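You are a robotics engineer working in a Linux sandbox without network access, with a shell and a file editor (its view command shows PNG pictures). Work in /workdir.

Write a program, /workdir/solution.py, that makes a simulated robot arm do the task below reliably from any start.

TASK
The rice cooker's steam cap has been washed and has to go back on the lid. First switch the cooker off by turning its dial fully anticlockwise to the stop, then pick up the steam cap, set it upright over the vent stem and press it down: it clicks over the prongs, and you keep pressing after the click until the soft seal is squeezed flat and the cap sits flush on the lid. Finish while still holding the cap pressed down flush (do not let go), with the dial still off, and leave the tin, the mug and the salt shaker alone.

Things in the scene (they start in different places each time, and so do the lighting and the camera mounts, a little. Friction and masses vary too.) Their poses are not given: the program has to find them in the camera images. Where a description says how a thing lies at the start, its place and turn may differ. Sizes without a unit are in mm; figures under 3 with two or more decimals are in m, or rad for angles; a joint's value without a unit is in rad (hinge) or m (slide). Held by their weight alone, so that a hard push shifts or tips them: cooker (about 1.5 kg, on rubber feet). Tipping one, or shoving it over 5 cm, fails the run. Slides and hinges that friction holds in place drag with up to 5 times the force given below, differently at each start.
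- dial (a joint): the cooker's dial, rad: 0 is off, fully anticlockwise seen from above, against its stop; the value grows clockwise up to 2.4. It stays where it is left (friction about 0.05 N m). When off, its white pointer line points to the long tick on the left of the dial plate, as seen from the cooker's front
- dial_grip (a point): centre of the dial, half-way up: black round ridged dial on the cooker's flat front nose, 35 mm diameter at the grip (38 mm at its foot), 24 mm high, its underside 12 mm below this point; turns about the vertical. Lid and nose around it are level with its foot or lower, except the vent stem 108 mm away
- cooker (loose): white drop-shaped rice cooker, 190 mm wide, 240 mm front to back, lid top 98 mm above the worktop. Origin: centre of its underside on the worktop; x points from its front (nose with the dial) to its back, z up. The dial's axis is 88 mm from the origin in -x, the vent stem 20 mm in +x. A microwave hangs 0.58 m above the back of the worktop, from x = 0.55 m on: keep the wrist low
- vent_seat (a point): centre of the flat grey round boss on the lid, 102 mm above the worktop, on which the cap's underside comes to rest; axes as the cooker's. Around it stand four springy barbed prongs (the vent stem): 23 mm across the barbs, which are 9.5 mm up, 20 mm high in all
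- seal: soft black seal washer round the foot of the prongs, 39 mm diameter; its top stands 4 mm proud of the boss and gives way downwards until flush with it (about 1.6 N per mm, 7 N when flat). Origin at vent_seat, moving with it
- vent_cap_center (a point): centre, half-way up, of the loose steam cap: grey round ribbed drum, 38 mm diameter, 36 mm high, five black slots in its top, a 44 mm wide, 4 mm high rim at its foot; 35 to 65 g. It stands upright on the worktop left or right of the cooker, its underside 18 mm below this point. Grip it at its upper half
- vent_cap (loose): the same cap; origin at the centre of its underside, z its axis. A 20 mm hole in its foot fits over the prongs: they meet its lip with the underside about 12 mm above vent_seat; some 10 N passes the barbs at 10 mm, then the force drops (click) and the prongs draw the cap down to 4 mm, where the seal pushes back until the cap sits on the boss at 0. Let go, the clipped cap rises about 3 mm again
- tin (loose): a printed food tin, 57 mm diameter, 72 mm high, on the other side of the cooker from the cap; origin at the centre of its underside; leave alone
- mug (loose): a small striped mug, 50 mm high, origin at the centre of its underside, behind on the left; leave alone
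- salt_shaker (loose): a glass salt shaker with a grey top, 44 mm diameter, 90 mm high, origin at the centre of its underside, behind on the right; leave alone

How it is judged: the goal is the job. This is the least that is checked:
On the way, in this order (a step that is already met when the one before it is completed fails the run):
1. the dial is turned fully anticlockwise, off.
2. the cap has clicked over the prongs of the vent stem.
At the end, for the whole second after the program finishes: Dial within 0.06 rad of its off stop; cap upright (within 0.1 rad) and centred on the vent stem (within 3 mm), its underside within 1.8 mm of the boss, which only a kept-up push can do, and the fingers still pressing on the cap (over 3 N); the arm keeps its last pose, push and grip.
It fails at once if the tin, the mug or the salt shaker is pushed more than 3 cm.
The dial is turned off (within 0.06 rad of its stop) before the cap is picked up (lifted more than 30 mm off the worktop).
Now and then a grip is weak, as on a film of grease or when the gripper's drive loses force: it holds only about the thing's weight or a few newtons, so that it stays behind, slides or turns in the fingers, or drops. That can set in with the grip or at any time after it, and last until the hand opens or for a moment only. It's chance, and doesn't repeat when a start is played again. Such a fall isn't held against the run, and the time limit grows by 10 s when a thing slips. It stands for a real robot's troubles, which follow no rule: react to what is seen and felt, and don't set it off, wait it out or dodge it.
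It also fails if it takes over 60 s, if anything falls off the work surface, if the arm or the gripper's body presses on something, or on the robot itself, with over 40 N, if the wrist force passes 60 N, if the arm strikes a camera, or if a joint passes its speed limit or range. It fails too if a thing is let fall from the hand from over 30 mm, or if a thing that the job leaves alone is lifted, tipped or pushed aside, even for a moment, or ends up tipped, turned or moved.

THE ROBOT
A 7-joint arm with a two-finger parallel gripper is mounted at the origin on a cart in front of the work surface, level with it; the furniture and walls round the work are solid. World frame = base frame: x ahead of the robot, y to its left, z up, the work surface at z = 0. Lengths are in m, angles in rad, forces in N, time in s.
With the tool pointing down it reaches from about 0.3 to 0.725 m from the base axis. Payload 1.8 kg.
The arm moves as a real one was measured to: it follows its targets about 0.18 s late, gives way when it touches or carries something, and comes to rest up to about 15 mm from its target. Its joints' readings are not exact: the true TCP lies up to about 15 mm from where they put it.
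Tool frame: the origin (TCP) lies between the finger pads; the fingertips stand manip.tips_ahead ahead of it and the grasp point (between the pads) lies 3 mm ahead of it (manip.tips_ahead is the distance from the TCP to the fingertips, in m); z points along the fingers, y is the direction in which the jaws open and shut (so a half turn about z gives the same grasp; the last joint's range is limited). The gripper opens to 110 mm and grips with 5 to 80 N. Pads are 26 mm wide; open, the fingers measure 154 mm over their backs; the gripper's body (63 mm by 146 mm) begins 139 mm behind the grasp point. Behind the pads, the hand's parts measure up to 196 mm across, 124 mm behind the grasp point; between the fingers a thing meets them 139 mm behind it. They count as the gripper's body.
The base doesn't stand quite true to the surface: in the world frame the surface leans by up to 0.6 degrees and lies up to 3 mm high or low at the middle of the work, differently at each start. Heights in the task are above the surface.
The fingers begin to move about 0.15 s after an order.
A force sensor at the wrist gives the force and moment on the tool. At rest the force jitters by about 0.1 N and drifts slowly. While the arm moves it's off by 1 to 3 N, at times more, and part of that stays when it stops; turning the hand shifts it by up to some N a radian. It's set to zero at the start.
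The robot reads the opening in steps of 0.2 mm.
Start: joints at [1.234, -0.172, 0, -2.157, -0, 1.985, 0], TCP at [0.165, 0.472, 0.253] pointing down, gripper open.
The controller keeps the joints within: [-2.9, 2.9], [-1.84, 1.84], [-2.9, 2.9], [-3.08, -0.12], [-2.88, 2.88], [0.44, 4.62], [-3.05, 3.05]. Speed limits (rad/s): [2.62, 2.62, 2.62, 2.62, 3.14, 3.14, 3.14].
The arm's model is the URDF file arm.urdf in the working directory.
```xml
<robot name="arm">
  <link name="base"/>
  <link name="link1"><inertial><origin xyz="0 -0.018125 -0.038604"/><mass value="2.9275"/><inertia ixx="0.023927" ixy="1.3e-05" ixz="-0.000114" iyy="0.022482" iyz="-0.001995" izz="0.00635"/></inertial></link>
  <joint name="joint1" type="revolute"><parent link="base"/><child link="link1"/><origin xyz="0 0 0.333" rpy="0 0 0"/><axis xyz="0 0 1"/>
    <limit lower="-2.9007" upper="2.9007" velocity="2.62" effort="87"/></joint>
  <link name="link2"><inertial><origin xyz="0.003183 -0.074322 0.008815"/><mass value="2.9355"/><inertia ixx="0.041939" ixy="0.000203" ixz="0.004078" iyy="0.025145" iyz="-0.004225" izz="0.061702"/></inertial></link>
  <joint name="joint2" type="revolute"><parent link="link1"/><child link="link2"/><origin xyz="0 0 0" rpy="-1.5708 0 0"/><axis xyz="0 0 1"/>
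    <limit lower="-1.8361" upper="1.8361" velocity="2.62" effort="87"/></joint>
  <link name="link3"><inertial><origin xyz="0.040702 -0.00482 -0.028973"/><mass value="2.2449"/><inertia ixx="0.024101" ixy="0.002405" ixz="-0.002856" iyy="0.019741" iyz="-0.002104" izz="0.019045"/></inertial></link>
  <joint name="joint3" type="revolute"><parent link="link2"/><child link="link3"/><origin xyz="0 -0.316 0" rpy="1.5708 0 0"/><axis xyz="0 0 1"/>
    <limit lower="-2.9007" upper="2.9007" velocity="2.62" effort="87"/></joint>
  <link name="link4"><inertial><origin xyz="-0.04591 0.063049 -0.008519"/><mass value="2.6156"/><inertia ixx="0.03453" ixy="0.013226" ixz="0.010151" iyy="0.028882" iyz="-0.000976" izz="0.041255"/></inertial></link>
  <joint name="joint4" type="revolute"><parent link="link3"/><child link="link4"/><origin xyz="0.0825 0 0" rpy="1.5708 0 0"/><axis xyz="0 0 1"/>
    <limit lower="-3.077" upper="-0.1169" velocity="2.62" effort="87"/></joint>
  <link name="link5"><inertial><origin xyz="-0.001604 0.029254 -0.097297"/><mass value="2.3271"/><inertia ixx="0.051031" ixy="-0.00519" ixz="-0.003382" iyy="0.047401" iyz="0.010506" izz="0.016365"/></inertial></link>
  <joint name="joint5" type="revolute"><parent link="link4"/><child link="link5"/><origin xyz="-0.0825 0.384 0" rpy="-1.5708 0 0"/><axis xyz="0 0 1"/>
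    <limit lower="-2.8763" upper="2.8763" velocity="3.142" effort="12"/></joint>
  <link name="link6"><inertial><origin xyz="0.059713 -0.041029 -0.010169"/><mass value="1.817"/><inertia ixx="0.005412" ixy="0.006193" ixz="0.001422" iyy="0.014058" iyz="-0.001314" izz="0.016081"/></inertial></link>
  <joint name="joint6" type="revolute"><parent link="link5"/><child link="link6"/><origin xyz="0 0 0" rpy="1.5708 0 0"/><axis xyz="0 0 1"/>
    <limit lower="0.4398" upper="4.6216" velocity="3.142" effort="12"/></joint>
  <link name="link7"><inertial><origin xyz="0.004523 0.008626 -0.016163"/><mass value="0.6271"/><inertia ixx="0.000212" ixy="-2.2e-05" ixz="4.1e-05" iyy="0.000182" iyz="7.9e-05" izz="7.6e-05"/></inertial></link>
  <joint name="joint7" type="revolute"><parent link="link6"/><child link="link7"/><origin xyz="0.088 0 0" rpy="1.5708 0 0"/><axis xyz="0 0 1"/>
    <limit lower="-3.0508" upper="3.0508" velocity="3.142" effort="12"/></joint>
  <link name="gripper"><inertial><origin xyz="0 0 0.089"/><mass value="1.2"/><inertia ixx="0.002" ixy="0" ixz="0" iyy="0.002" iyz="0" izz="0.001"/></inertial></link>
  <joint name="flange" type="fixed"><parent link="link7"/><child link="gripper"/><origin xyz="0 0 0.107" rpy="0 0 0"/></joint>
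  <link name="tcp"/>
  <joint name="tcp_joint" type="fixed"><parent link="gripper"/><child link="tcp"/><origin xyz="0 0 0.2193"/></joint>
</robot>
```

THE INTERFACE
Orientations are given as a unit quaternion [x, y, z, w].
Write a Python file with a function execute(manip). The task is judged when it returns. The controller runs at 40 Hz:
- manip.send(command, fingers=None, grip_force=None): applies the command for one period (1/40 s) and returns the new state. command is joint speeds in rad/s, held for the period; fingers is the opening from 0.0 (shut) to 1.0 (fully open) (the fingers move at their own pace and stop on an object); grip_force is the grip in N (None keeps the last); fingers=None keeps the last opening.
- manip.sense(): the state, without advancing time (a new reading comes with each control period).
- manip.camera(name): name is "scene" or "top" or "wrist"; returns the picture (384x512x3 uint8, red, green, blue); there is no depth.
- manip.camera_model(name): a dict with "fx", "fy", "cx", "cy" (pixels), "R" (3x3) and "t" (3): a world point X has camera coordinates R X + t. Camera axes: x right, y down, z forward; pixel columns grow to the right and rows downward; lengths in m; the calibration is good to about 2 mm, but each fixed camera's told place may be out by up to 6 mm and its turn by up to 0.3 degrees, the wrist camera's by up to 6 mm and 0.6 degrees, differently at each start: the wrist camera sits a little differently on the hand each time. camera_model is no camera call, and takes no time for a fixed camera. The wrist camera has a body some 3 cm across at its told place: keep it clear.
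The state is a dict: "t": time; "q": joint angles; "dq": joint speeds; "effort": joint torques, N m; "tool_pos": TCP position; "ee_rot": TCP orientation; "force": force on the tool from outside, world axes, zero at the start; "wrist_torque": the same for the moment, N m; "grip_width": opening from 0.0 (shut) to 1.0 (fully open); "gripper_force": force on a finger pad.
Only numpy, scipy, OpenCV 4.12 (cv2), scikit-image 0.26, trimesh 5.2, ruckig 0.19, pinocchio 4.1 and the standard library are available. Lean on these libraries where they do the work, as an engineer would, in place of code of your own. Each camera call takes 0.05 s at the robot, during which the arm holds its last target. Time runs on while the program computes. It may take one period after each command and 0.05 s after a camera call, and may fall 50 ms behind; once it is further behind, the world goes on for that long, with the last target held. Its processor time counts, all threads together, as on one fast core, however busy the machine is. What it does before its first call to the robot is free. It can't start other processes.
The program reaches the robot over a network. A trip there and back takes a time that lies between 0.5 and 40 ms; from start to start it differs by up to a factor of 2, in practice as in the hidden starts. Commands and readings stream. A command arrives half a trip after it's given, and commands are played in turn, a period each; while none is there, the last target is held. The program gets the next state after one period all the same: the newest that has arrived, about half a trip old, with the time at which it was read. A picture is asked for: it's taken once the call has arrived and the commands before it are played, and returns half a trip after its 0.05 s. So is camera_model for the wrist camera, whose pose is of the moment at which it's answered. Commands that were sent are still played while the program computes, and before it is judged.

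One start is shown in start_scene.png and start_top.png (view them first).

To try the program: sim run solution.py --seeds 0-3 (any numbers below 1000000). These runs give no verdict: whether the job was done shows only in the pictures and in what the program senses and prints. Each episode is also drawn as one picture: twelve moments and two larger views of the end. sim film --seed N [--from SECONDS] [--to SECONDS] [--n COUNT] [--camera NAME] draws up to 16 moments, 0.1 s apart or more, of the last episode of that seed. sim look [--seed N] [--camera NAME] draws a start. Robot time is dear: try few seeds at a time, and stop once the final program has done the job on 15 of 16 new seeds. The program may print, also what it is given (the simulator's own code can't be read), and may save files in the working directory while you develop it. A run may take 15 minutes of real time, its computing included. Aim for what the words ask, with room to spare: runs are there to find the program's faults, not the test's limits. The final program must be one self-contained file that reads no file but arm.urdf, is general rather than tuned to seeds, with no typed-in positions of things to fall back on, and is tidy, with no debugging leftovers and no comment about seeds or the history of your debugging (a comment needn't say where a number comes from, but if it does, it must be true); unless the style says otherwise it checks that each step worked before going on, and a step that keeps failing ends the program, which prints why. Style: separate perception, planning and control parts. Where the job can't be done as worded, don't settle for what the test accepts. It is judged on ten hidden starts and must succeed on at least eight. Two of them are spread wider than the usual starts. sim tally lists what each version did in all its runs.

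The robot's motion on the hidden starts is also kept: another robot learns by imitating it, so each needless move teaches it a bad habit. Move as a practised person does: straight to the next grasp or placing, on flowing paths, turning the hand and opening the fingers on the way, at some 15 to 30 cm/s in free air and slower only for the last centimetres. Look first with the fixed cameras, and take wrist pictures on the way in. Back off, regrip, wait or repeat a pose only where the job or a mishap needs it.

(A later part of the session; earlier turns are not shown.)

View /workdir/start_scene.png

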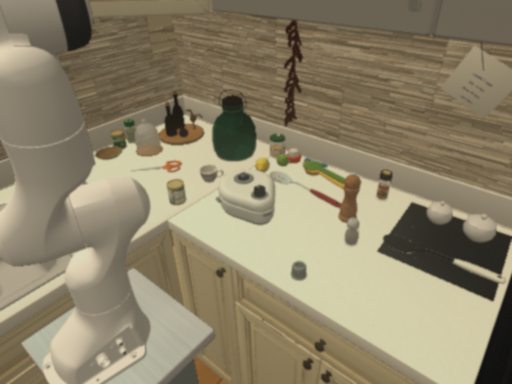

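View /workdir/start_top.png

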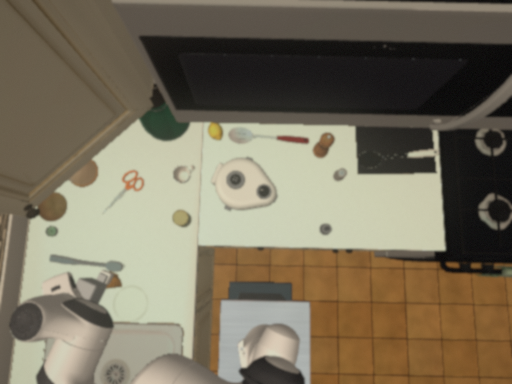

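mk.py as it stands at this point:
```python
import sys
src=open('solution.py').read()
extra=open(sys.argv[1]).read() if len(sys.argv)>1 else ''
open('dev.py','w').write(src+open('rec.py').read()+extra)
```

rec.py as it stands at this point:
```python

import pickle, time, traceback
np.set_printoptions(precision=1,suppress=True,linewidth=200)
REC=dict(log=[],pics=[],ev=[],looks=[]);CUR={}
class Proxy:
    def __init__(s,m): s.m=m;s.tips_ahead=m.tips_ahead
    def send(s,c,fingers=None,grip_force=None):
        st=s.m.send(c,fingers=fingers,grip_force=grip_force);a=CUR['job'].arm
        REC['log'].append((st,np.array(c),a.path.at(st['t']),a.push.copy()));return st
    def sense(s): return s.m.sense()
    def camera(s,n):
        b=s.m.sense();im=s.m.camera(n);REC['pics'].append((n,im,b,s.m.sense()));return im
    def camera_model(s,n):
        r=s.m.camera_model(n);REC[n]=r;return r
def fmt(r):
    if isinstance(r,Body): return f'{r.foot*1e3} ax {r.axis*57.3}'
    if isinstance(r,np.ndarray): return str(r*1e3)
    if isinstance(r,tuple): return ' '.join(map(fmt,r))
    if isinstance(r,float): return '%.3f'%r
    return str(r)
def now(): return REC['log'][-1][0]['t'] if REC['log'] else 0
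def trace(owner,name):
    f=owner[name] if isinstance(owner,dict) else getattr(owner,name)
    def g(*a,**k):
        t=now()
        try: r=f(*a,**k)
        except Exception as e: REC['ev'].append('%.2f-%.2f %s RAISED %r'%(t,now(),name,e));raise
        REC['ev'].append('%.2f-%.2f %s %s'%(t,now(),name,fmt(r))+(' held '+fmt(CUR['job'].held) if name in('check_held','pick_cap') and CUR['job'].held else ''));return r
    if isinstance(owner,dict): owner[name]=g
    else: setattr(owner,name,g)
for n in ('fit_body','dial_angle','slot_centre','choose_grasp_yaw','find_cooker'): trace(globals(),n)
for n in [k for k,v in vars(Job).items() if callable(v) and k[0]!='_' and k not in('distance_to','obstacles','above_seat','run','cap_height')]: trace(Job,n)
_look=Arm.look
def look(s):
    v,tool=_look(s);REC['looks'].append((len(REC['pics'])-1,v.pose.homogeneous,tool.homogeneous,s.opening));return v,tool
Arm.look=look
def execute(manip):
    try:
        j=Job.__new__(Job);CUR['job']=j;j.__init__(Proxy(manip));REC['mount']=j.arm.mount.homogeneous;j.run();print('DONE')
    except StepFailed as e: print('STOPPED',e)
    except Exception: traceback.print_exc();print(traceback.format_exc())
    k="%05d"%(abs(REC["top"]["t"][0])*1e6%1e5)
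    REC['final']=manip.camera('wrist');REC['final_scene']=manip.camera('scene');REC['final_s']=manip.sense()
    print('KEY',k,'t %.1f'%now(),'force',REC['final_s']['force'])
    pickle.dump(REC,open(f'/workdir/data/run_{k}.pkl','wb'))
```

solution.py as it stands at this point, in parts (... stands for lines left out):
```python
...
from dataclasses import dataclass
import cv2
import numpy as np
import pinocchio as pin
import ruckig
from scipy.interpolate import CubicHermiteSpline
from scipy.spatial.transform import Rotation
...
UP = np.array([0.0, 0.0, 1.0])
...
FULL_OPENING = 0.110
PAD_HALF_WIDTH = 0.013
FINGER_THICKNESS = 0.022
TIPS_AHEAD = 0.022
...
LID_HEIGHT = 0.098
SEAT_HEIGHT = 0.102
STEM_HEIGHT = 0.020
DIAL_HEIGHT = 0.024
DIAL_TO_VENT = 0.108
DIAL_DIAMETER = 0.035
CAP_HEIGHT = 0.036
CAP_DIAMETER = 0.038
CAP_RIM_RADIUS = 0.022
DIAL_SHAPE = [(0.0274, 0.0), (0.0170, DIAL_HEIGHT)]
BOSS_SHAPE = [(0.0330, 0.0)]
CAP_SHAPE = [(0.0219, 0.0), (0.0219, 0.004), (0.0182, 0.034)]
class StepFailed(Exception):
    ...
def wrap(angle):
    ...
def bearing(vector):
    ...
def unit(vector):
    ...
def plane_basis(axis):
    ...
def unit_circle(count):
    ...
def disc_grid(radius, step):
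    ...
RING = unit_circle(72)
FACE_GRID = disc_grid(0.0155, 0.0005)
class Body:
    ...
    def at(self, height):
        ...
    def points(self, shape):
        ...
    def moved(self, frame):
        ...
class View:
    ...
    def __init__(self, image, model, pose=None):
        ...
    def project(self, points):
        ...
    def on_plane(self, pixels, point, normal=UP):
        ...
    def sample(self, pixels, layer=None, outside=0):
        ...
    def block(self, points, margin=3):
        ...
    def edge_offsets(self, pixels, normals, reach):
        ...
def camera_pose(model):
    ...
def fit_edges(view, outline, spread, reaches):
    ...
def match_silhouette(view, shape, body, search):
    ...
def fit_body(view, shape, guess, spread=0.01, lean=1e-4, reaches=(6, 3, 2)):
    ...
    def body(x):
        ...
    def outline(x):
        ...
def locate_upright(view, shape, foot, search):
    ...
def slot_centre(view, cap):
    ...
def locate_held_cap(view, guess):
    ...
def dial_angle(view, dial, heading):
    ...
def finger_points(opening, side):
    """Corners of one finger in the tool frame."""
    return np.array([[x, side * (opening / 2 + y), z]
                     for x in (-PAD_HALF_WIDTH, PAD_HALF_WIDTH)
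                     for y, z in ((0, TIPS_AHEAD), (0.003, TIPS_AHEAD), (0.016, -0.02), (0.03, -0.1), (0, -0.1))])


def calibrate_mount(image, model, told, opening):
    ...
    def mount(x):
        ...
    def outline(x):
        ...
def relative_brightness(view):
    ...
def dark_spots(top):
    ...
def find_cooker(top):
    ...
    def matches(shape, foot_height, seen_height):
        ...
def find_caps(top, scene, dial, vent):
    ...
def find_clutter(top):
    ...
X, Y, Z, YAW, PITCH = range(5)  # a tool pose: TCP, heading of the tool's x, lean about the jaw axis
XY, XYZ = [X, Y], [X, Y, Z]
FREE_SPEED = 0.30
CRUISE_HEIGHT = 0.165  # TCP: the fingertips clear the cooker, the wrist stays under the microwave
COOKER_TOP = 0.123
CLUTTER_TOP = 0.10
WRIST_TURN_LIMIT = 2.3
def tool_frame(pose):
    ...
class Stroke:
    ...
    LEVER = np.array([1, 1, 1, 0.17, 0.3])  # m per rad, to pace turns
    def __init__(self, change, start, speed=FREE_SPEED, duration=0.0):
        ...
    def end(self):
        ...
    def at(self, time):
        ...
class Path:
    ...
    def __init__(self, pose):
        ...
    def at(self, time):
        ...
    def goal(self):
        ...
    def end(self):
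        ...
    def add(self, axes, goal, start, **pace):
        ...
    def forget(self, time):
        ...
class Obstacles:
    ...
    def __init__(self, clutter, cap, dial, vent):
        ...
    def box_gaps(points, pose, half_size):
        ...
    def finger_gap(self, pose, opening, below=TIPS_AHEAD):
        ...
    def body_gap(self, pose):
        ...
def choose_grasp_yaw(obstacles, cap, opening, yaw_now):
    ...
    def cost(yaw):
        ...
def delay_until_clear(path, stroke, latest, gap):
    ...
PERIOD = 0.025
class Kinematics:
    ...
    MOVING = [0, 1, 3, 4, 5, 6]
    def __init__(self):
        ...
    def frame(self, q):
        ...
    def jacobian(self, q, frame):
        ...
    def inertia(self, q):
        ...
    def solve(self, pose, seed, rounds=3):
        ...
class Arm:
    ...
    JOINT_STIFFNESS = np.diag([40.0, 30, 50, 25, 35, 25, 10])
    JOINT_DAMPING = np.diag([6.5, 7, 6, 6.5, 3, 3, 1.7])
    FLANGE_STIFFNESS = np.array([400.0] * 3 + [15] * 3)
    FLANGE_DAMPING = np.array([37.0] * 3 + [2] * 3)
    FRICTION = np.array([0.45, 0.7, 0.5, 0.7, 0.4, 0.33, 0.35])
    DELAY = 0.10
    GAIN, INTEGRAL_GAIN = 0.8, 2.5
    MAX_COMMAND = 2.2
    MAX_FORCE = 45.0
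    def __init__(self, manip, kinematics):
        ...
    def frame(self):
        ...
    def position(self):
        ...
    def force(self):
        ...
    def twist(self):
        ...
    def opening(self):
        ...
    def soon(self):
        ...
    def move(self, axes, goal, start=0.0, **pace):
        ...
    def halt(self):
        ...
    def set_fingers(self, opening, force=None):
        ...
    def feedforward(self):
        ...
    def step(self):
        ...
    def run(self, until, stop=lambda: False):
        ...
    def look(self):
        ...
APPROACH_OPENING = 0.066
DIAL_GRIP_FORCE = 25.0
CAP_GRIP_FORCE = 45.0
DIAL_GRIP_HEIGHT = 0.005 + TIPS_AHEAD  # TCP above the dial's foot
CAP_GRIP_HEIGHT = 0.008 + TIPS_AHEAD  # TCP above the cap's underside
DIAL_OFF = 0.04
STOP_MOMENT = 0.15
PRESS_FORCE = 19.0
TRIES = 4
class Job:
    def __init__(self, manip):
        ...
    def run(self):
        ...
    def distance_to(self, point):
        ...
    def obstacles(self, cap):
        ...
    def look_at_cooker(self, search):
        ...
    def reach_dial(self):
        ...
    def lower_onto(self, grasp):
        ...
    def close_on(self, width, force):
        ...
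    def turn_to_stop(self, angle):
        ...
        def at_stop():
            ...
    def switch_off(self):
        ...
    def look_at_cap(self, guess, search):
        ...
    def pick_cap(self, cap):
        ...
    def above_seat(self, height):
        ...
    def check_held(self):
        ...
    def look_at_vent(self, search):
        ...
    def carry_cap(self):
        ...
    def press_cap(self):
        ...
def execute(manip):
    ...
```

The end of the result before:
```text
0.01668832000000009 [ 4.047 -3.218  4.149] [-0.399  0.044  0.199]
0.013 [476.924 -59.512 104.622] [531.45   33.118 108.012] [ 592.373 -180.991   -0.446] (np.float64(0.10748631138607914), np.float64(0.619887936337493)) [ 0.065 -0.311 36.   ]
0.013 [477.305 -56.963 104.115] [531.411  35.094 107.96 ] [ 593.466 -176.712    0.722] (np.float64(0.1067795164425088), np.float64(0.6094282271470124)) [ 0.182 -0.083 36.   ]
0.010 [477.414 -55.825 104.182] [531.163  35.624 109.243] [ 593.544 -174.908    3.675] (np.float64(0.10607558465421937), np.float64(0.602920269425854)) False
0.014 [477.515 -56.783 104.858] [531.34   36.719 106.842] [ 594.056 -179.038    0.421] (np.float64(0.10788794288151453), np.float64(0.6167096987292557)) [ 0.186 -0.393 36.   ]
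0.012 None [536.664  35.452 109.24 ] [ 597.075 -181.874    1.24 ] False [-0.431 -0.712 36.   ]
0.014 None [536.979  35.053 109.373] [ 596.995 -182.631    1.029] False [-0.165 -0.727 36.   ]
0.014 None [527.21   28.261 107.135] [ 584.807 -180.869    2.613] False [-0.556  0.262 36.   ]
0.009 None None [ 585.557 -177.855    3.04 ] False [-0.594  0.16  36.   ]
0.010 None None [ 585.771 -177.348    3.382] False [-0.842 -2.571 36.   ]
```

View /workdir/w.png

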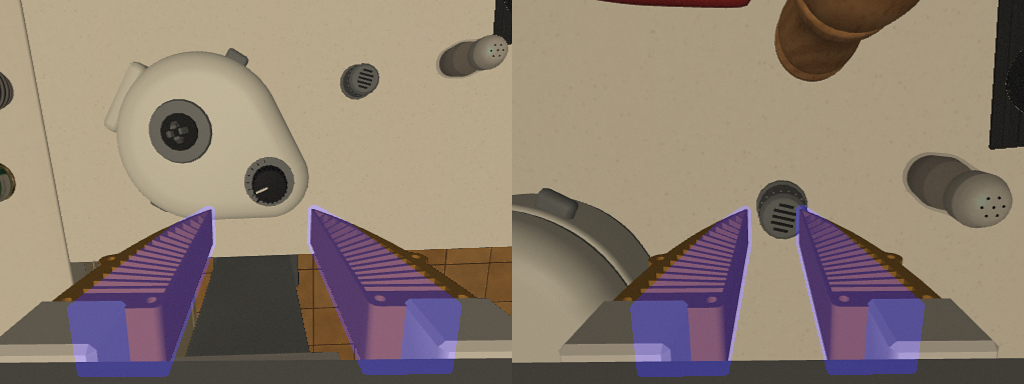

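```bash
cd /workdir; sed -i 's/(0.016, -0.02), (0.03, -0.1), (0, -0.1)/(0.023, -0.02), (0.05, -0.1), (0, -0.1)/' solution.py
cat > go.sh <<'E'
#!/bin/bash
# go.sh seeds [extra]
python mk.py $2; sim run dev.py --seeds $1 > out.txt 2>&1; grep -v "drawn" out.txt
python - <<'P'
import re,os
for m in re.finditer(r'seed (\d+): (?:(?!\nseed \d+:).)*?KEY (\d+)',open('out.txt').read(),re.S):
    os.replace(f'data/run_{m[2]}.pkl',f'data/r{m[1]}.pkl')
P
E
chmod +x go.sh
cat > show.py <<'E'
import pickle,sys,cv2,numpy as np
from scipy.spatial.transform import Rotation as Ro
np.set_printoptions(precision=1,suppress=True,linewidth=220)
R=pickle.load(open(f'data/r{sys.argv[1]}.pkl','rb'))
if len(sys.argv)==2:
    print('\n'.join(R['ev']))
    L=[]
    for n,im,b,a in R['pics'][3:]+[('wrist',R['final'],R['final_s'],0)]:
        im=im.copy();cv2.putText(im,'%.2f'%b['t'],(5,25),0,.8,(255,0,0),2);L.append(im)
    L+=[R['final_scene']];L+=[L[0]*0]*(-len(L)%4)
    cv2.imwrite('w.png',np.vstack([np.hstack(L[i:i+4]) for i in range(0,len(L),4)])[...,::-1])
else:
    t0,t1,k=float(sys.argv[2]),float(sys.argv[3]),int(sys.argv[4])
    for s,c,p,push in [l for l in R['log'] if t0<=l[0]['t']<=t1][::k]:
        M=Ro.from_quat(s['ee_rot']).as_matrix();yaw=np.arctan2(M[1,0],M[0,0])
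        print('%.2f'%s['t'],s['tool_pos']*1e3,'e',(s['tool_pos']-p[:3])*1e3,'yaw %.3f %.3f'%(yaw,yaw-p[3]),'tilt',M[:2,2]*57.3,'F',s['force'],'Mz %.2f'%s['wrist_torque'][2],'w %.1f %.0f'%(s['grip_width']*110,s['gripper_force']),'push %.0f cmd %.2f'%(push[2],abs(c).max()))
E
./go.sh 0; python show.py 0; python show.py 0 0 30 4
```

View /workdir/w.png

```text
seed 0: ran (14.57 s)
  peaks (forces smoothed over 0.04 s; joint_speed as a share of its limit): {'wrist_N': 20.75, 'joint_speed': 0.32}
  printed:
    height -0.005878705415727881 19.066077419723158
    DONE
    KEY 53644 t 13.0 force [-1.9  0.5 18.9]
1 run
0.00-0.00 find_cooker [475.7 -49.5  98. ] [534.3  41.7 102. ]
2.21-2.21 fit_body [484.5 -54.4 107.5] ax [-0.   0.  57.3] 0.958
2.21-2.21 fit_body [537.9  39.  110.2] ax [-0.  -0.  57.3] 1.000
2.21-2.21 dial_angle 0.632
2.21-2.21 look_at_cooker 0.632
2.74-2.74 fit_body [477.2 -56.9 103.5] ax [-0.   0.  57.3] 0.972
2.74-2.74 fit_body [531.6  35.4 107.3] ax [-0.  -0.  57.3] 0.861
2.74-2.74 dial_angle 0.608
2.74-2.74 look_at_cooker 0.608
2.74-3.42 lower_onto None
0.00-3.42 reach_dial 0.608
3.42-3.73 close_on True
3.73-5.38 turn_to_stop True
5.40-5.40 fit_body [476.8 -56.6 104.9] ax [-0.  -0.  57.3] 0.486
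5.40-5.40 fit_body [530.5  36.6 106.4] ax [-0.   0.  57.3] 1.000
5.40-5.40 dial_angle -0.007
5.40-5.40 look_at_cooker -0.007
0.00-5.60 switch_off None
5.60-5.60 choose_grasp_yaw 0.223
6.75-6.75 fit_body [ 586.7 -179.4    1.8] ax [-0.   0.  57.3] 1.000
6.75-6.75 slot_centre [ 586.2 -179.4   37.8]
6.75-6.75 look_at_cap [ 586.7 -179.4    1.8]
7.12-7.12 fit_body [ 584.9 -178.3    2.3] ax [-0.   0.  57.3] 0.986
7.12-7.12 slot_centre [ 584.4 -178.1   38.3]
7.12-7.12 look_at_cap [ 584.9 -178.3    2.3]
7.12-7.88 lower_onto None
7.88-8.18 close_on True
5.60-8.18 pick_cap None held [ 0.6  0.  28.9] ax [ -0.1  -0.  -57.3]
8.55-8.55 fit_body [ 585.7 -177.8   14.1] ax [ 0.   0.3 57.3] 0.542
8.55-8.55 slot_centre [ 585.  -177.8   50.2]
8.55-8.55 fit_body [ 585.4 -177.9   12.5] ax [-1.2  0.1 57.3] 0.556
8.55-8.55 check_held None held [ 1.3  0.2 30.6] ax [ -1.1  -0.3 -57.3]
9.41-9.41 fit_body [533.2  33.1 107. ] ax [ 0.   0.  57.3] 0.583
9.41-9.41 look_at_vent True
9.91-9.91 fit_body [536.   34.5 109.2] ax [-0.   0.  57.3] 0.542
9.91-9.91 look_at_vent True
8.18-9.91 carry_cap None
13.03-13.03 fit_body [535.6  35.5 108. ] ax [ 0.  -0.  57.3] 0.472
13.03-13.03 look_at_vent True
9.91-13.03 press_cap None
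0.26 [165.4 472.3 254.1] e [-0.  0. -0.] yaw 1.234 0.000 tilt [0.  0.1] F [-0.   0.1  0.1] Mz -0.00 w 109.9 0 push 0 cmd 0.18
0.36 [165.4 472.3 254.1] e [-0.  0. -0.] yaw 1.234 0.000 tilt [0.  0.1] F [-0.  -0.3  0.1] Mz -0.01 w 109.9 0 push 0 cmd 0.39
0.46 [165.8 472.2 254.1] e [0.  0.4 0. ] yaw 1.233 0.001 tilt [0.  0.1] F [-0.6  0.1  0.2] Mz -0.00 w 100.9 0 push 0 cmd 0.48
0.56 [168.7 469.6 253.7] e [ 0.5  1.9 -0. ] yaw 1.225 0.003 tilt [0.  0.1] F [-1.2  1.7 -0.1] Mz 0.00 w 72.4 0 push 0 cmd 0.67
0.66 [175.4 459.5 252.6] e [ 1.   2.4 -0.3] yaw 1.197 0.002 tilt [-0.  -0.1] F [-1.1  2.1  0.3] Mz -0.01 w 66.9 0 push 0 cmd 0.64
0.76 [186.4 440.7 250.9] e [ 1.1  1.8 -0.5] yaw 1.143 0.001 tilt [-0.1 -0.3] F [-1.9  0.5  0.8] Mz 0.01 w 66.1 0 push 0 cmd 0.63
0.86 [200.7 416.4 248.7] e [ 1.4  1.2 -0. ] yaw 1.061 0.000 tilt [-0.1 -0.2] F [ 0.4 -0.6  0.2] Mz -0.02 w 65.9 0 push 0 cmd 0.72
0.96 [216.2 390.3 245.5] e [1.6 0.7 0.7] yaw 0.956 -0.000 tilt [-0.1 -0.1] F [-0.5 -0.6  0.2] Mz 0.01 w 65.9 0 push 0 cmd 0.68
1.06 [231.2 364.2 240.6] e [1.3 0.4 0.9] yaw 0.837 -0.000 tilt [-0.  0.] F [0.2 0.4 0.4] Mz 0.00 w 65.9 0 push 0 cmd 0.70
1.16 [245.9 338.5 234. ] e [0.6 0.5 0.6] yaw 0.711 -0.000 tilt [-0. -0.] F [ 0.7 -0.1  0.3] Mz -0.01 w 65.9 0 push 0 cmd 0.74
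1.26 [260.9 313.  226.4] e [ 0.2  0.8 -0.1] yaw 0.584 0.000 tilt [-0.1 -0.1] F [ 0.1 -0.1  0.1] Mz -0.01 w 65.9 0 push 0 cmd 0.77
1.36 [276.3 287.4 218.3] e [ 0.3  1.  -0.7] yaw 0.457 0.000 tilt [-0.1 -0.1] F [ 0.6  1.1 -0.8] Mz -0.01 w 65.9 0 push 0 cmd 0.78
1.46 [291.9 261.6 210.4] e [ 0.7  0.9 -0.9] yaw 0.330 0.000 tilt [-0.1 -0.1] F [ 0.9 -0.7 -0.6] Mz -0.01 w 65.9 0 push 0 cmd 0.78
1.56 [307.4 235.6 202.9] e [ 0.8  0.7 -0.7] yaw 0.203 0.000 tilt [-0.1 -0.1] F [ 0.2 -0.2  0.2] Mz -0.00 w 65.9 0 push 0 cmd 0.78
1.66 [322.5 209.7 195.7] e [ 0.6  0.6 -0.4] yaw 0.076 0.000 tilt [-0.1 -0. ] F [ 1.4 -0.7  0.3] Mz -0.01 w 65.9 0 push 0 cmd 0.78
1.76 [337.1 183.6 189.6] e [-0.2  0.3  0.3] yaw -0.048 0.001 tilt [-0.  0.] F [ 0.7 -0.6 -0.8] Mz -0.02 w 65.9 0 push 0 cmd 0.77
1.86 [351.7 157.7 184.3] e [-0.9  0.2  1.2] yaw -0.163 0.001 tilt [0.1 0.1] F [ 1.3 -2.1 -0.6] Mz -0.01 w 65.9 0 push 0 cmd 0.74
1.96 [366.4 131.9 179. ] e [-1.5  0.2  1. ] yaw -0.260 0.001 tilt [0.2 0.1] F [ 1.6 -2.  -0.1] Mz -0.03 w 65.9 0 push 0 cmd 0.71
2.06 [380.8 106.  173.7] e [-2.5  0.1 -0.5] yaw -0.335 -0.002 tilt [0.2 0.1] F [ 0.9 -1.5 -0.3] Mz -0.02 w 65.9 0 push 0 cmd 0.68
2.16 [395.7  80.7 170.4] e [-2.9  0.6 -1.3] yaw -0.383 -0.007 tilt [0.1 0. ] F [ 0.2 -1.2 -0.8] Mz -0.02 w 65.9 0 push 0 cmd 0.74
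2.34 [424.7  34.9 169.1] e [-2.1  2.  -0.3] yaw -0.408 -0.005 tilt [0. 0.] F [ 2.3 -2.6  0.2] Mz -0.02 w 65.9 0 push 0 cmd 0.92
2.44 [437.4  14.2 168.8] e [-4.6  7.  -0.2] yaw -0.408 -0.004 tilt [-0.1 -0. ] F [ 0.3  0.6 -1. ] Mz -0.01 w 65.9 0 push 0 cmd 0.57
2.54 [453.  -10.9 169.6] e [-3.8  5.9  0.7] yaw -0.405 -0.001 tilt [ 0. -0.] F [-0.2 -1.4  0.2] Mz -0.02 w 65.9 0 push 0 cmd 0.16
2.64 [468.6 -36.2 169.8] e [-1.7  0.2  1.4] yaw -0.408 -0.004 tilt [ 0.2 -0. ] F [ 1.9 -3.2  0.1] Mz -0.01 w 65.9 0 push 0 cmd 0.13
2.74 [479.4 -52.6 168.6] e [-0.5 -3.8  0.8] yaw -0.411 -0.008 tilt [ 0.1 -0. ] F [ 2.3 -3.4 -0.6] Mz -0.01 w 65.9 0 push 0 cmd 0.11
2.92 [483.7 -55.8 166.1] e [-0.8 -1.4 -1.4] yaw -0.409 -0.005 tilt [-0.1 -0. ] F [ 1.5 -1.4 -0.4] Mz -0.01 w 65.9 0 push 0 cmd 0.47
3.02 [483.8 -55.1 166.1] e [-0.5 -0.6 -1.1] yaw -0.407 -0.003 tilt [-0.1 -0. ] F [ 1.1 -1.3  0.4] Mz -0.00 w 65.9 0 push 0 cmd 0.38
3.12 [482.7 -55.3 164.1] e [1.  0.1 0.2] yaw -0.408 -0.004 tilt [-0.1 -0. ] F [ 1.7 -1.4  0.8] Mz -0.01 w 65.9 0 push 0 cmd 0.36
3.23 [480.2 -55.6 157.2] e [1.9 0.9 1.9] yaw -0.408 -0.005 tilt [-0. -0.] F [ 0.8 -2.1  1. ] Mz -0.02 w 65.9 0 push 0 cmd 0.22
3.33 [478.6 -55.7 146.9] e [1.4 1.2 2.5] yaw -0.409 -0.005 tilt [ 0.1 -0. ] F [ 1.2 -1.9 -0.2] Mz -0.02 w 65.9 0 push 0 cmd 0.02
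3.42 [477.5 -56.  137. ] e [0.3 0.8 1.9] yaw -0.410 -0.006 tilt [ 0.2 -0. ] F [ 0.6 -1.6 -0.8] Mz -0.01 w 65.9 0 push 0 cmd 0.09
3.52 [476.7 -56.4 131.5] e [-0.5  0.5  0.5] yaw -0.411 -0.007 tilt [ 0.1 -0. ] F [ 0.9 -1.4 -1.1] Mz -0.00 w 65.9 0 push 0 cmd 0.16
3.62 [476.4 -56.5 130.3] e [-0.8  0.4 -0.1] yaw -0.411 -0.007 tilt [ 0. -0.] F [ 1.  -1.3 -0.3] Mz -0.02 w 63.0 0 push 0 cmd 0.01
3.73 [476.7 -56.1 130.4] e [-0.5  0.8 -0.1] yaw -0.412 -0.008 tilt [0. 0.] F [ 3.   2.6 -0.8] Mz -0.23 w 32.2 29 push 0 cmd 0.01
3.83 [476.8 -56.2 130.4] e [-0.4  0.6 -0. ] yaw -0.410 -0.007 tilt [ 0. -0.] F [ 0.6  0.1 -0.1] Mz -0.04 w 32.2 25 push 0 cmd 0.39
3.92 [476.8 -56.2 130.4] e [-0.4  0.6 -0. ] yaw -0.406 -0.004 tilt [ 0. -0.] F [ 0.6  0.1 -0.1] Mz -0.15 w 32.2 25 push 0 cmd 0.74
4.03 [476.8 -56.2 130.4] e [-0.4  0.6 -0. ] yaw -0.384 -0.002 tilt [ 0. -0.] F [0.6 0.2 0.1] Mz -0.16 w 32.2 25 push 0 cmd 1.10
4.12 [476.8 -56.2 130.4] e [-0.4  0.6 -0. ] yaw -0.328 -0.002 tilt [ 0. -0.] F [ 0.6 -1.1  0.1] Mz -0.16 w 32.2 25 push 0 cmd 1.02
4.22 [476.8 -56.3 130.4] e [-0.4  0.6 -0. ] yaw -0.244 -0.003 tilt [ 0. -0.] F [ 0.7 -1.2  0.4] Mz -0.14 w 32.2 25 push 0 cmd 0.68
4.33 [476.8 -56.3 130.4] e [-0.4  0.6 -0. ] yaw -0.155 -0.002 tilt [ 0. -0.] F [ 0.1 -0.7  0.1] Mz -0.15 w 32.2 25 push 0 cmd 0.36
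4.42 [476.8 -56.3 130.4] e [-0.4  0.5 -0. ] yaw -0.082 -0.002 tilt [ 0. -0.] F [ 0.2 -0.6  0. ] Mz -0.13 w 32.2 25 push 0 cmd 0.22
4.53 [476.8 -56.4 130.4] e [-0.4  0.5 -0. ] yaw -0.031 -0.002 tilt [ 0. -0.] F [ 0.6 -0.4  0.1] Mz -0.14 w 32.2 25 push 0 cmd 0.21
4.62 [476.8 -56.4 130.4] e [-0.4  0.5 -0. ] yaw 0.004 -0.002 tilt [ 0. -0.] F [ 0.5 -0.9  0. ] Mz -0.15 w 32.2 25 push 0 cmd 0.29
4.72 [476.8 -56.4 130.4] e [-0.4  0.5 -0. ] yaw 0.033 -0.003 tilt [ 0. -0.] F [ 0.7 -0.7  0.1] Mz -0.14 w 32.2 25 push 0 cmd 0.30
4.83 [476.8 -56.4 130.4] e [-0.4  0.5 -0. ] yaw 0.062 -0.003 tilt [ 0. -0.] F [ 0.6 -0.7 -0.4] Mz -0.14 w 32.2 25 push 0 cmd 0.30
4.92 [476.8 -56.4 130.4] e [-0.4  0.4 -0. ] yaw 0.091 -0.003 tilt [ 0. -0.] F [ 0.7 -0.7 -0.1] Mz -0.14 w 32.2 25 push 0 cmd 0.29
5.03 [476.8 -56.5 130.4] e [-0.4  0.4 -0. ] yaw 0.121 -0.003 tilt [ 0. -0.] F [ 0.7 -0.7 -0.3] Mz -0.14 w 32.2 25 push 0 cmd 0.29
5.12 [476.8 -56.5 130.4] e [-0.4  0.4 -0. ] yaw 0.150 -0.003 tilt [ 0. -0.] F [ 0.2 -0.8 -0.5] Mz -0.13 w 32.2 25 push 0 cmd 0.29
5.22 [476.8 -56.5 130.4] e [-0.4  0.4 -0. ] yaw 0.180 -0.003 tilt [ 0. -0.] F [ 1.  -0.9 -0.3] Mz -0.13 w 32.2 25 push 0 cmd 0.29
5.33 [476.8 -56.5 130.4] e [-0.4  0.4 -0. ] yaw 0.209 -0.003 tilt [ 0. -0.] F [ 1.  -0.6 -0.8] Mz -0.14 w 32.2 25 push 0 cmd 0.29
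5.50 [476.8 -56.5 130.4] e [-0. -0. -0.] yaw 0.246 0.023 tilt [ 0. -0.] F [ 1.1  0.  -0.6] Mz -0.45 w 32.2 25 push 0 cmd 2.14
5.60 [476.8 -56.5 130.4] e [-0. -0.  0.] yaw 0.244 0.021 tilt [ 0. -0.] F [ 0.6 -0.6  0.1] Mz -0.01 w 41.3 0 push 0 cmd 0.01
5.70 [476.7 -57.  130.4] e [-0.  -0.4  0. ] yaw 0.236 0.014 tilt [ 0. -0.] F [ 0.9 -0.7 -0. ] Mz -0.02 w 62.4 0 push 0 cmd 0.32
5.80 [476.7 -57.2 130.5] e [-0.1 -0.7 -0.3] yaw 0.234 0.011 tilt [ 0. -0.] F [ 1.  -0.8 -0.2] Mz -0.01 w 65.6 0 push 0 cmd 0.37
5.90 [476.9 -57.3 132.2] e [ 0.1 -0.8 -1.8] yaw 0.234 0.011 tilt [ 0.1 -0. ] F [ 0.9 -1.2 -0.9] Mz -0.02 w 65.9 0 push 0 cmd 0.40
6.00 [476.7 -57.2 139.5] e [-0.1 -0.7 -3.4] yaw 0.234 0.011 tilt [ 0.1 -0. ] F [ 1.5 -0.2 -0.5] Mz -0.00 w 65.9 0 push 0 cmd 0.29
6.10 [476.5 -57.2 151.4] e [-0.3 -0.7 -3.2] yaw 0.234 0.011 tilt [-0.1  0. ] F [ 1.1 -0.2 -0. ] Mz 0.00 w 65.9 0 push 0 cmd 0.26
6.20 [477.2 -57.4 163.8] e [ 0.1 -0.6 -1.3] yaw 0.234 0.011 tilt [-0.  0.] F [ 0.6 -0.3  1.2] Mz -0.02 w 65.9 0 push 0 cmd 0.68
6.30 [480.2 -60.1 171.7] e [ 0.7 -0.5  0.9] yaw 0.229 0.006 tilt [ 0.1 -0. ] F [-0.  -0.1  1. ] Mz -0.01 w 65.9 0 push 0 cmd 0.72
6.40 [486.9 -67.6 174.2] e [ 0.1 -0.   2.4] yaw 0.218 -0.005 tilt [ 0.3 -0. ] F [-0.4  0.4  0.1] Mz 0.00 w 65.9 0 push 0 cmd 0.93
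6.50 [499.1 -81.2 174.5] e [-0.9  1.   2.6] yaw 0.215 -0.008 tilt [ 0.4 -0.1] F [-1.   0.2 -0.1] Mz -0.01 w 65.9 0 push 0 cmd 0.94
6.60 [ 516.5 -100.1  173.6] e [-1.2  1.7  2.1] yaw 0.218 -0.005 tilt [ 0.3 -0.1] F [-0.  -0.6  0.4] Mz 0.01 w 65.9 0 push 0 cmd 0.80
6.70 [ 536.9 -122.   169.5] e [-0.4  1.4  1.7] yaw 0.220 -0.003 tilt [ 0.2 -0.1] F [ 2.2 -0.7  1.9] Mz -0.01 w 65.9 0 push 0 cmd 0.54
6.88 [ 567.8 -157.6  146.7] e [ 0.  -0.4  2.1] yaw 0.219 -0.004 tilt [-0.1 -0. ] F [ 2.6 -2.4  1.1] Mz -0.02 w 65.9 0 push 0 cmd 0.49
6.97 [ 577.9 -169.8  128.7] e [-0.8 -0.5  3.6] yaw 0.218 -0.005 tilt [-0.2  0. ] F [ 2.1 -1.7  1.2] Mz -0.00 w 65.9 0 push 0 cmd 0.45
7.08 [ 584.2 -176.6  108.4] e [ 0.  -1.1  3.1] yaw 0.219 -0.004 tilt [ 0.1 -0.1] F [ 0.8 -1.1  0.1] Mz -0.01 w 65.9 0 push 0 cmd 0.20
7.25 [ 587.5 -180.3   80.3] e [ 0.9 -1.1 -0.7] yaw 0.218 -0.004 tilt [ 0. -0.] F [ 1.  -0.8 -2.2] Mz -0.01 w 65.9 0 push 0 cmd 0.08
7.35 [ 587.3 -180.2   75.7] e [ 0.6 -0.8 -2.2] yaw 0.218 -0.004 tilt [-0.1 -0. ] F [ 1.1 -0.9 -0.6] Mz 0.00 w 65.9 0 push 0 cmd 0.27
7.45 [ 586.4 -179.9   74.8] e [ 0.5 -1.  -1.7] yaw 0.218 -0.004 tilt [-0.2  0. ] F [ 1.3 -1.   0.6] Mz -0.01 w 65.9 0 push 0 cmd 0.27
7.55 [ 585.2 -179.6   70.7] e [ 0.3 -1.3  0.3] yaw 0.218 -0.004 tilt [-0.2  0. ] F [ 1.1 -0.6  1.1] Mz -0.01 w 65.9 0 push 0 cmd 0.26
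7.65 [ 584.9 -179.5   62. ] e [ 0.  -1.2  2.4] yaw 0.218 -0.004 tilt [-0. -0.] F [ 0.6 -1.   0.6] Mz -0.01 w 65.9 0 push 0 cmd 0.19
7.75 [ 584.7 -179.4   50.6] e [-0.2 -1.1  2.9] yaw 0.218 -0.004 tilt [ 0.1 -0.1] F [ 0.5 -0.6  0.4] Mz -0.02 w 65.9 0 push 0 cmd 0.01
7.85 [ 584.4 -179.3   39.3] e [-0.5 -1.   1.6] yaw 0.218 -0.004 tilt [ 0.  -0.1] F [ 1.1 -0.7 -0.6] Mz -0.01 w 65.9 0 push 0 cmd 0.07
7.95 [ 584.2 -179.1   32.3] e [-0.7 -0.8 -0.6] yaw 0.219 -0.004 tilt [-0.1 -0. ] F [ 0.9 -0.6 -0.7] Mz -0.01 w 65.9 0 push 0 cmd 0.12
8.05 [ 584.1 -178.9   30.8] e [-0.7 -0.6 -1.5] yaw 0.219 -0.004 tilt [-0.1 -0. ] F [ 0.6 -0.7  1.9] Mz -0.04 w 65.9 1 push 0 cmd 0.01
8.15 [ 584.3 -178.8   31. ] e [-0.6 -0.5 -1.2] yaw 0.219 -0.004 tilt [-0.1 -0. ] F [ 0.1 -1.7 -1. ] Mz -0.03 w 40.1 6 push 0 cmd 0.01
8.25 [ 585.2 -178.5   32.7] e [ 0.4 -0.2  0.4] yaw 0.220 -0.003 tilt [ 0.1 -0. ] F [ 1.3 -1.   0.6] Mz -0.01 w 33.7 69 push 0 cmd 0.15
8.35 [ 585.3 -178.4   32.7] e [ 0.4 -0.   0.3] yaw 0.220 -0.003 tilt [ 0.1 -0. ] F [ 0.9 -1.   0.3] Mz -0.01 w 33.7 69 push 0 cmd 0.26
8.45 [ 585.1 -178.3   33.3] e [ 0.3 -0.  -1.2] yaw 0.220 -0.003 tilt [ 0.1 -0. ] F [ 0.8 -0.8 -1.1] Mz -0.00 w 33.7 69 push 0 cmd 0.49
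8.55 [ 584.4 -178.1   39.1] e [-0.4  0.2 -3.5] yaw 0.220 -0.003 tilt [-0. -0.] F [ 1.  -0.9 -2.7] Mz -0.01 w 33.7 69 push 0 cmd 0.53
8.73 [ 583.5 -177.4   71.6] e [-0.9 -0.7 -6.4] yaw 0.221 -0.002 tilt [ 0. -0.] F [ 2.  -1.7 -1.4] Mz -0.02 w 33.7 69 push 0 cmd 0.93
8.83 [ 581.5 -172.2   96.2] e [-1.2 -2.1 -6.6] yaw 0.228 0.005 tilt [-0.1  0. ] F [ 0.7 -2.4 -2.2] Mz -0.01 w 33.7 69 push 0 cmd 0.60
8.93 [ 578.9 -157.6  125.4] e [-0.1 -2.4 -1.8] yaw 0.235 0.012 tilt [-0.1  0. ] F [-0.2 -2.7  0.2] Mz -0.01 w 33.7 69 push 0 cmd 0.53
9.03 [ 576.  -133.8  152. ] e [ 2.9 -1.5  4.1] yaw 0.235 0.012 tilt [ 0.1 -0. ] F [ 1.5 -2.7  3.3] Mz -0.01 w 33.7 69 push 0 cmd 0.47
9.13 [ 570.2 -104.1  167.4] e [4.2 0.4 6.2] yaw 0.233 0.010 tilt [ 0.3 -0.1] F [ 1.6 -1.1  2.7] Mz -0.01 w 33.7 69 push 0 cmd 0.53
9.23 [560.7 -73.6 169.8] e [2.1 1.8 3.5] yaw 0.233 0.010 tilt [ 0.1 -0. ] F [ 0.7 -0.2  0.2] Mz -0.00 w 33.7 69 push 0 cmd 0.53
9.33 [551.1 -45.3 166.3] e [-0.   1.  -0.9] yaw 0.232 0.009 tilt [-0.2  0. ] F [ 1.1 -0.6 -1.3] Mz -0.02 w 33.7 69 push 0 cmd 0.44
9.51 [540.3  -0.4 164.3] e [ 1.4 -1.8 -2.9] yaw 0.229 0.006 tilt [-0.1 -0. ] F [ 0.3  0.7 -1.1] Mz -0.01 w 33.7 69 push 0 cmd 0.86
9.61 [536.5  17.8 166.6] e [ 2.6 -3.3 -0.7] yaw 0.229 0.006 tilt [ 0.1 -0. ] F [ 1.6 -0.3  0.4] Mz -0.01 w 33.7 69 push 0 cmd 0.21
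9.71 [534.   29.6 168.7] e [ 2.8 -2.2  1.3] yaw 0.229 0.006 tilt [0.2 0. ] F [ 0.4  0.5 -0.6] Mz -0.00 w 33.7 69 push 0 cmd 0.25
9.81 [532.9  35.  169.8] e [1.9 0.7 1.4] yaw 0.231 0.009 tilt [0.2 0. ] F [0.8 0.3 0.2] Mz -0.01 w 33.7 69 push 0 cmd 0.07
9.91 [532.   35.2 169.5] e [0.3 1.9 0.1] yaw 0.232 0.009 tilt [ 0.1 -0. ] F [ 0.8 -0.9 -0.4] Mz -0.01 w 33.7 69 push 0 cmd 0.10
10.08 [531.7  35.  169.5] e [-0.1  2.  -0.1] yaw 0.232 0.009 tilt [ 0. -0.] F [ 0.8 -0.6 -0.4] Mz -0.01 w 33.7 69 push 0 cmd 0.44
10.18 [531.8  34.7 169.5] e [-0.3  1.6 -0.1] yaw 0.231 0.008 tilt [ 0. -0.] F [ 1.  -0.8 -0.4] Mz -0.01 w 33.7 69 push 0 cmd 0.26
10.28 [531.7  34.6 169.1] e [-2.1  0.7 -0.2] yaw 0.231 0.008 tilt [-0. -0.] F [ 1.  -0.8 -0. ] Mz -0.01 w 33.7 69 push 0 cmd 0.32
10.38 [531.5  34.4 167.6] e [-3.1  0.   0.9] yaw 0.230 0.007 tilt [-0.1 -0. ] F [ 0.6 -0.8 -0.3] Mz -0.01 w 33.7 69 push 0 cmd 0.14
10.48 [532.8  34.4 165.3] e [-1.8  0.   2.1] yaw 0.230 0.007 tilt [-0. -0.] F [ 1.1 -0.6 -0.1] Mz -0.02 w 33.7 69 push 0 cmd 0.11
10.58 [534.6  34.5 162. ] e [-0.1  0.1  2.2] yaw 0.230 0.007 tilt [ 0.1 -0. ] F [ 1.  -0.7  0. ] Mz -0.01 w 33.7 69 push 0 cmd 0.08
10.68 [535.2  34.6 157.4] e [0.6 0.2 1.2] yaw 0.230 0.007 tilt [ 0.1 -0. ] F [ 1.5 -0.8  0.1] Mz -0.01 w 33.7 69 push 0 cmd 0.08
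10.78 [534.8  34.5 152.5] e [ 0.1  0.1 -0.2] yaw 0.230 0.007 tilt [-0.1 -0. ] F [ 0.4 -1.1 -0.2] Mz -0.01 w 33.7 69 push 0 cmd 0.08
10.88 [533.7  34.4 148.6] e [-0.9 -0.  -0.7] yaw 0.230 0.007 tilt [-0.2 -0. ] F [ 0.1 -0.9  0.4] Mz -0.01 w 33.7 69 push 0 cmd 0.11
10.98 [533.   34.3 146.2] e [-1.6 -0.1  0.5] yaw 0.229 0.007 tilt [-0.2 -0. ] F [-0.2 -0.   1.6] Mz 0.01 w 33.7 69 push 0 cmd 0.10
11.08 [533.2  34.3 145.5] e [-1.4 -0.1 -0.1] yaw 0.229 0.006 tilt [-0.1 -0. ] F [-1.5 -0.3  4.1] Mz 0.01 w 33.7 69 push -5 cmd 0.07
11.18 [533.2  34.3 145.4] e [-1.4 -0.1 -0. ] yaw 0.228 0.005 tilt [-0.1 -0. ] F [-1.1 -0.2  4.3] Mz 0.01 w 33.7 69 push -7 cmd 0.05
11.28 [533.1  34.3 145.3] e [-1.6 -0.1 -0. ] yaw 0.228 0.005 tilt [-0.1 -0. ] F [-0.6 -0.3  5.5] Mz -0.00 w 33.7 70 push -9 cmd 0.06
11.38 [532.9  34.3 145. ] e [-1.8 -0.1 -0.1] yaw 0.228 0.005 tilt [-0.2 -0. ] F [-0.6 -0.2  7.3] Mz 0.00 w 33.7 70 push -11 cmd 0.06
11.48 [532.7  34.3 144.6] e [-1.9 -0.1 -0.1] yaw 0.228 0.005 tilt [-0.2 -0. ] F [-0.3  0.1  8.9] Mz -0.01 w 33.7 70 push -13 cmd 0.06
11.58 [532.   34.2 143. ] e [-2.7 -0.2 -0.9] yaw 0.228 0.005 tilt [-0.4 -0. ] F [2.4 0.9 3.2] Mz -0.04 w 33.7 69 push -15 cmd 0.10
11.68 [531.1  34.2 136.2] e [-3.6 -0.2 -2.2] yaw 0.228 0.005 tilt [-0.7 -0.1] F [3.  0.6 4.1] Mz -0.01 w 33.7 69 push -17 cmd 0.29
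11.78 [531.2  34.3 134. ] e [-3.5 -0.1 -0.2] yaw 0.228 0.005 tilt [-0.8 -0.1] F [-1.1  0.4 16.9] Mz -0.01 w 33.7 71 push -17 cmd 0.05
11.88 [531.2  34.3 134. ] e [-3.5 -0.1 -0. ] yaw 0.228 0.005 tilt [-0.8 -0.1] F [-2.2  0.6 18. ] Mz 0.01 w 33.7 71 push -18 cmd 0.01
11.98 [531.2  34.3 133.9] e [-3.5 -0.1 -0. ] yaw 0.228 0.005 tilt [-0.8 -0.1] F [-1.9  0.5 18.4] Mz 0.01 w 33.7 71 push -18 cmd 0.01
12.08 [531.2  34.3 133.9] e [-3.5 -0.1 -0. ] yaw 0.228 0.005 tilt [-0.8 -0.1] F [-2.1  0.5 18.6] Mz 0.01 w 33.7 71 push -18 cmd 0.00
12.18 [531.2  34.3 133.9] e [-3.5 -0.1 -0. ] yaw 0.228 0.005 tilt [-0.8 -0.1] F [-2.1  0.6 18.6] Mz 0.01 w 33.7 71 push -18 cmd 0.00
12.28 [531.2  34.3 133.9] e [-3.5 -0.1 -0. ] yaw 0.228 0.005 tilt [-0.8 -0.1] F [-2.   0.5 18.7] Mz -0.00 w 33.7 71 push -18 cmd 0.00
12.38 [531.2  34.3 133.9] e [-3.5 -0.1 -0. ] yaw 0.228 0.005 tilt [-0.8 -0.1] F [-2.1  0.7 18.8] Mz 0.01 w 33.7 71 push -18 cmd 0.00
12.48 [531.2  34.3 133.9] e [-3.5 -0.1 -0. ] yaw 0.228 0.005 tilt [-0.8 -0.1] F [-2.   0.5 18.9] Mz 0.01 w 33.7 71 push -18 cmd 0.00
12.58 [531.2  34.3 133.9] e [-3.5 -0.1 -0. ] yaw 0.228 0.005 tilt [-0.8 -0.1] F [-2.   0.5 18.8] Mz -0.01 w 33.7 71 push -18 cmd 0.00
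12.68 [531.2  34.3 133.9] e [-3.5 -0.1  0. ] yaw 0.228 0.005 tilt [-0.8 -0.1] F [-2.   0.6 18.8] Mz 0.00 w 33.7 71 push -18 cmd 0.00
12.78 [531.2  34.3 133.9] e [-3.5 -0.1 -0. ] yaw 0.228 0.005 tilt [-0.8 -0.1] F [-2.1  0.5 18.9] Mz -0.00 w 33.7 71 push -18 cmd 0.00
12.88 [531.2  34.3 133.9] e [-3.5 -0.1  0. ] yaw 0.228 0.005 tilt [-0.8 -0.1] F [-2.   0.6 18.9] Mz -0.00 w 33.7 71 push -18 cmd 0.00
12.98 [531.2  34.3 133.9] e [-3.5 -0.1 -0. ] yaw 0.228 0.005 tilt [-0.8 -0.1] F [-2.1  0.6 18.9] Mz 0.01 w 33.7 71 push -18 cmd 0.00
```

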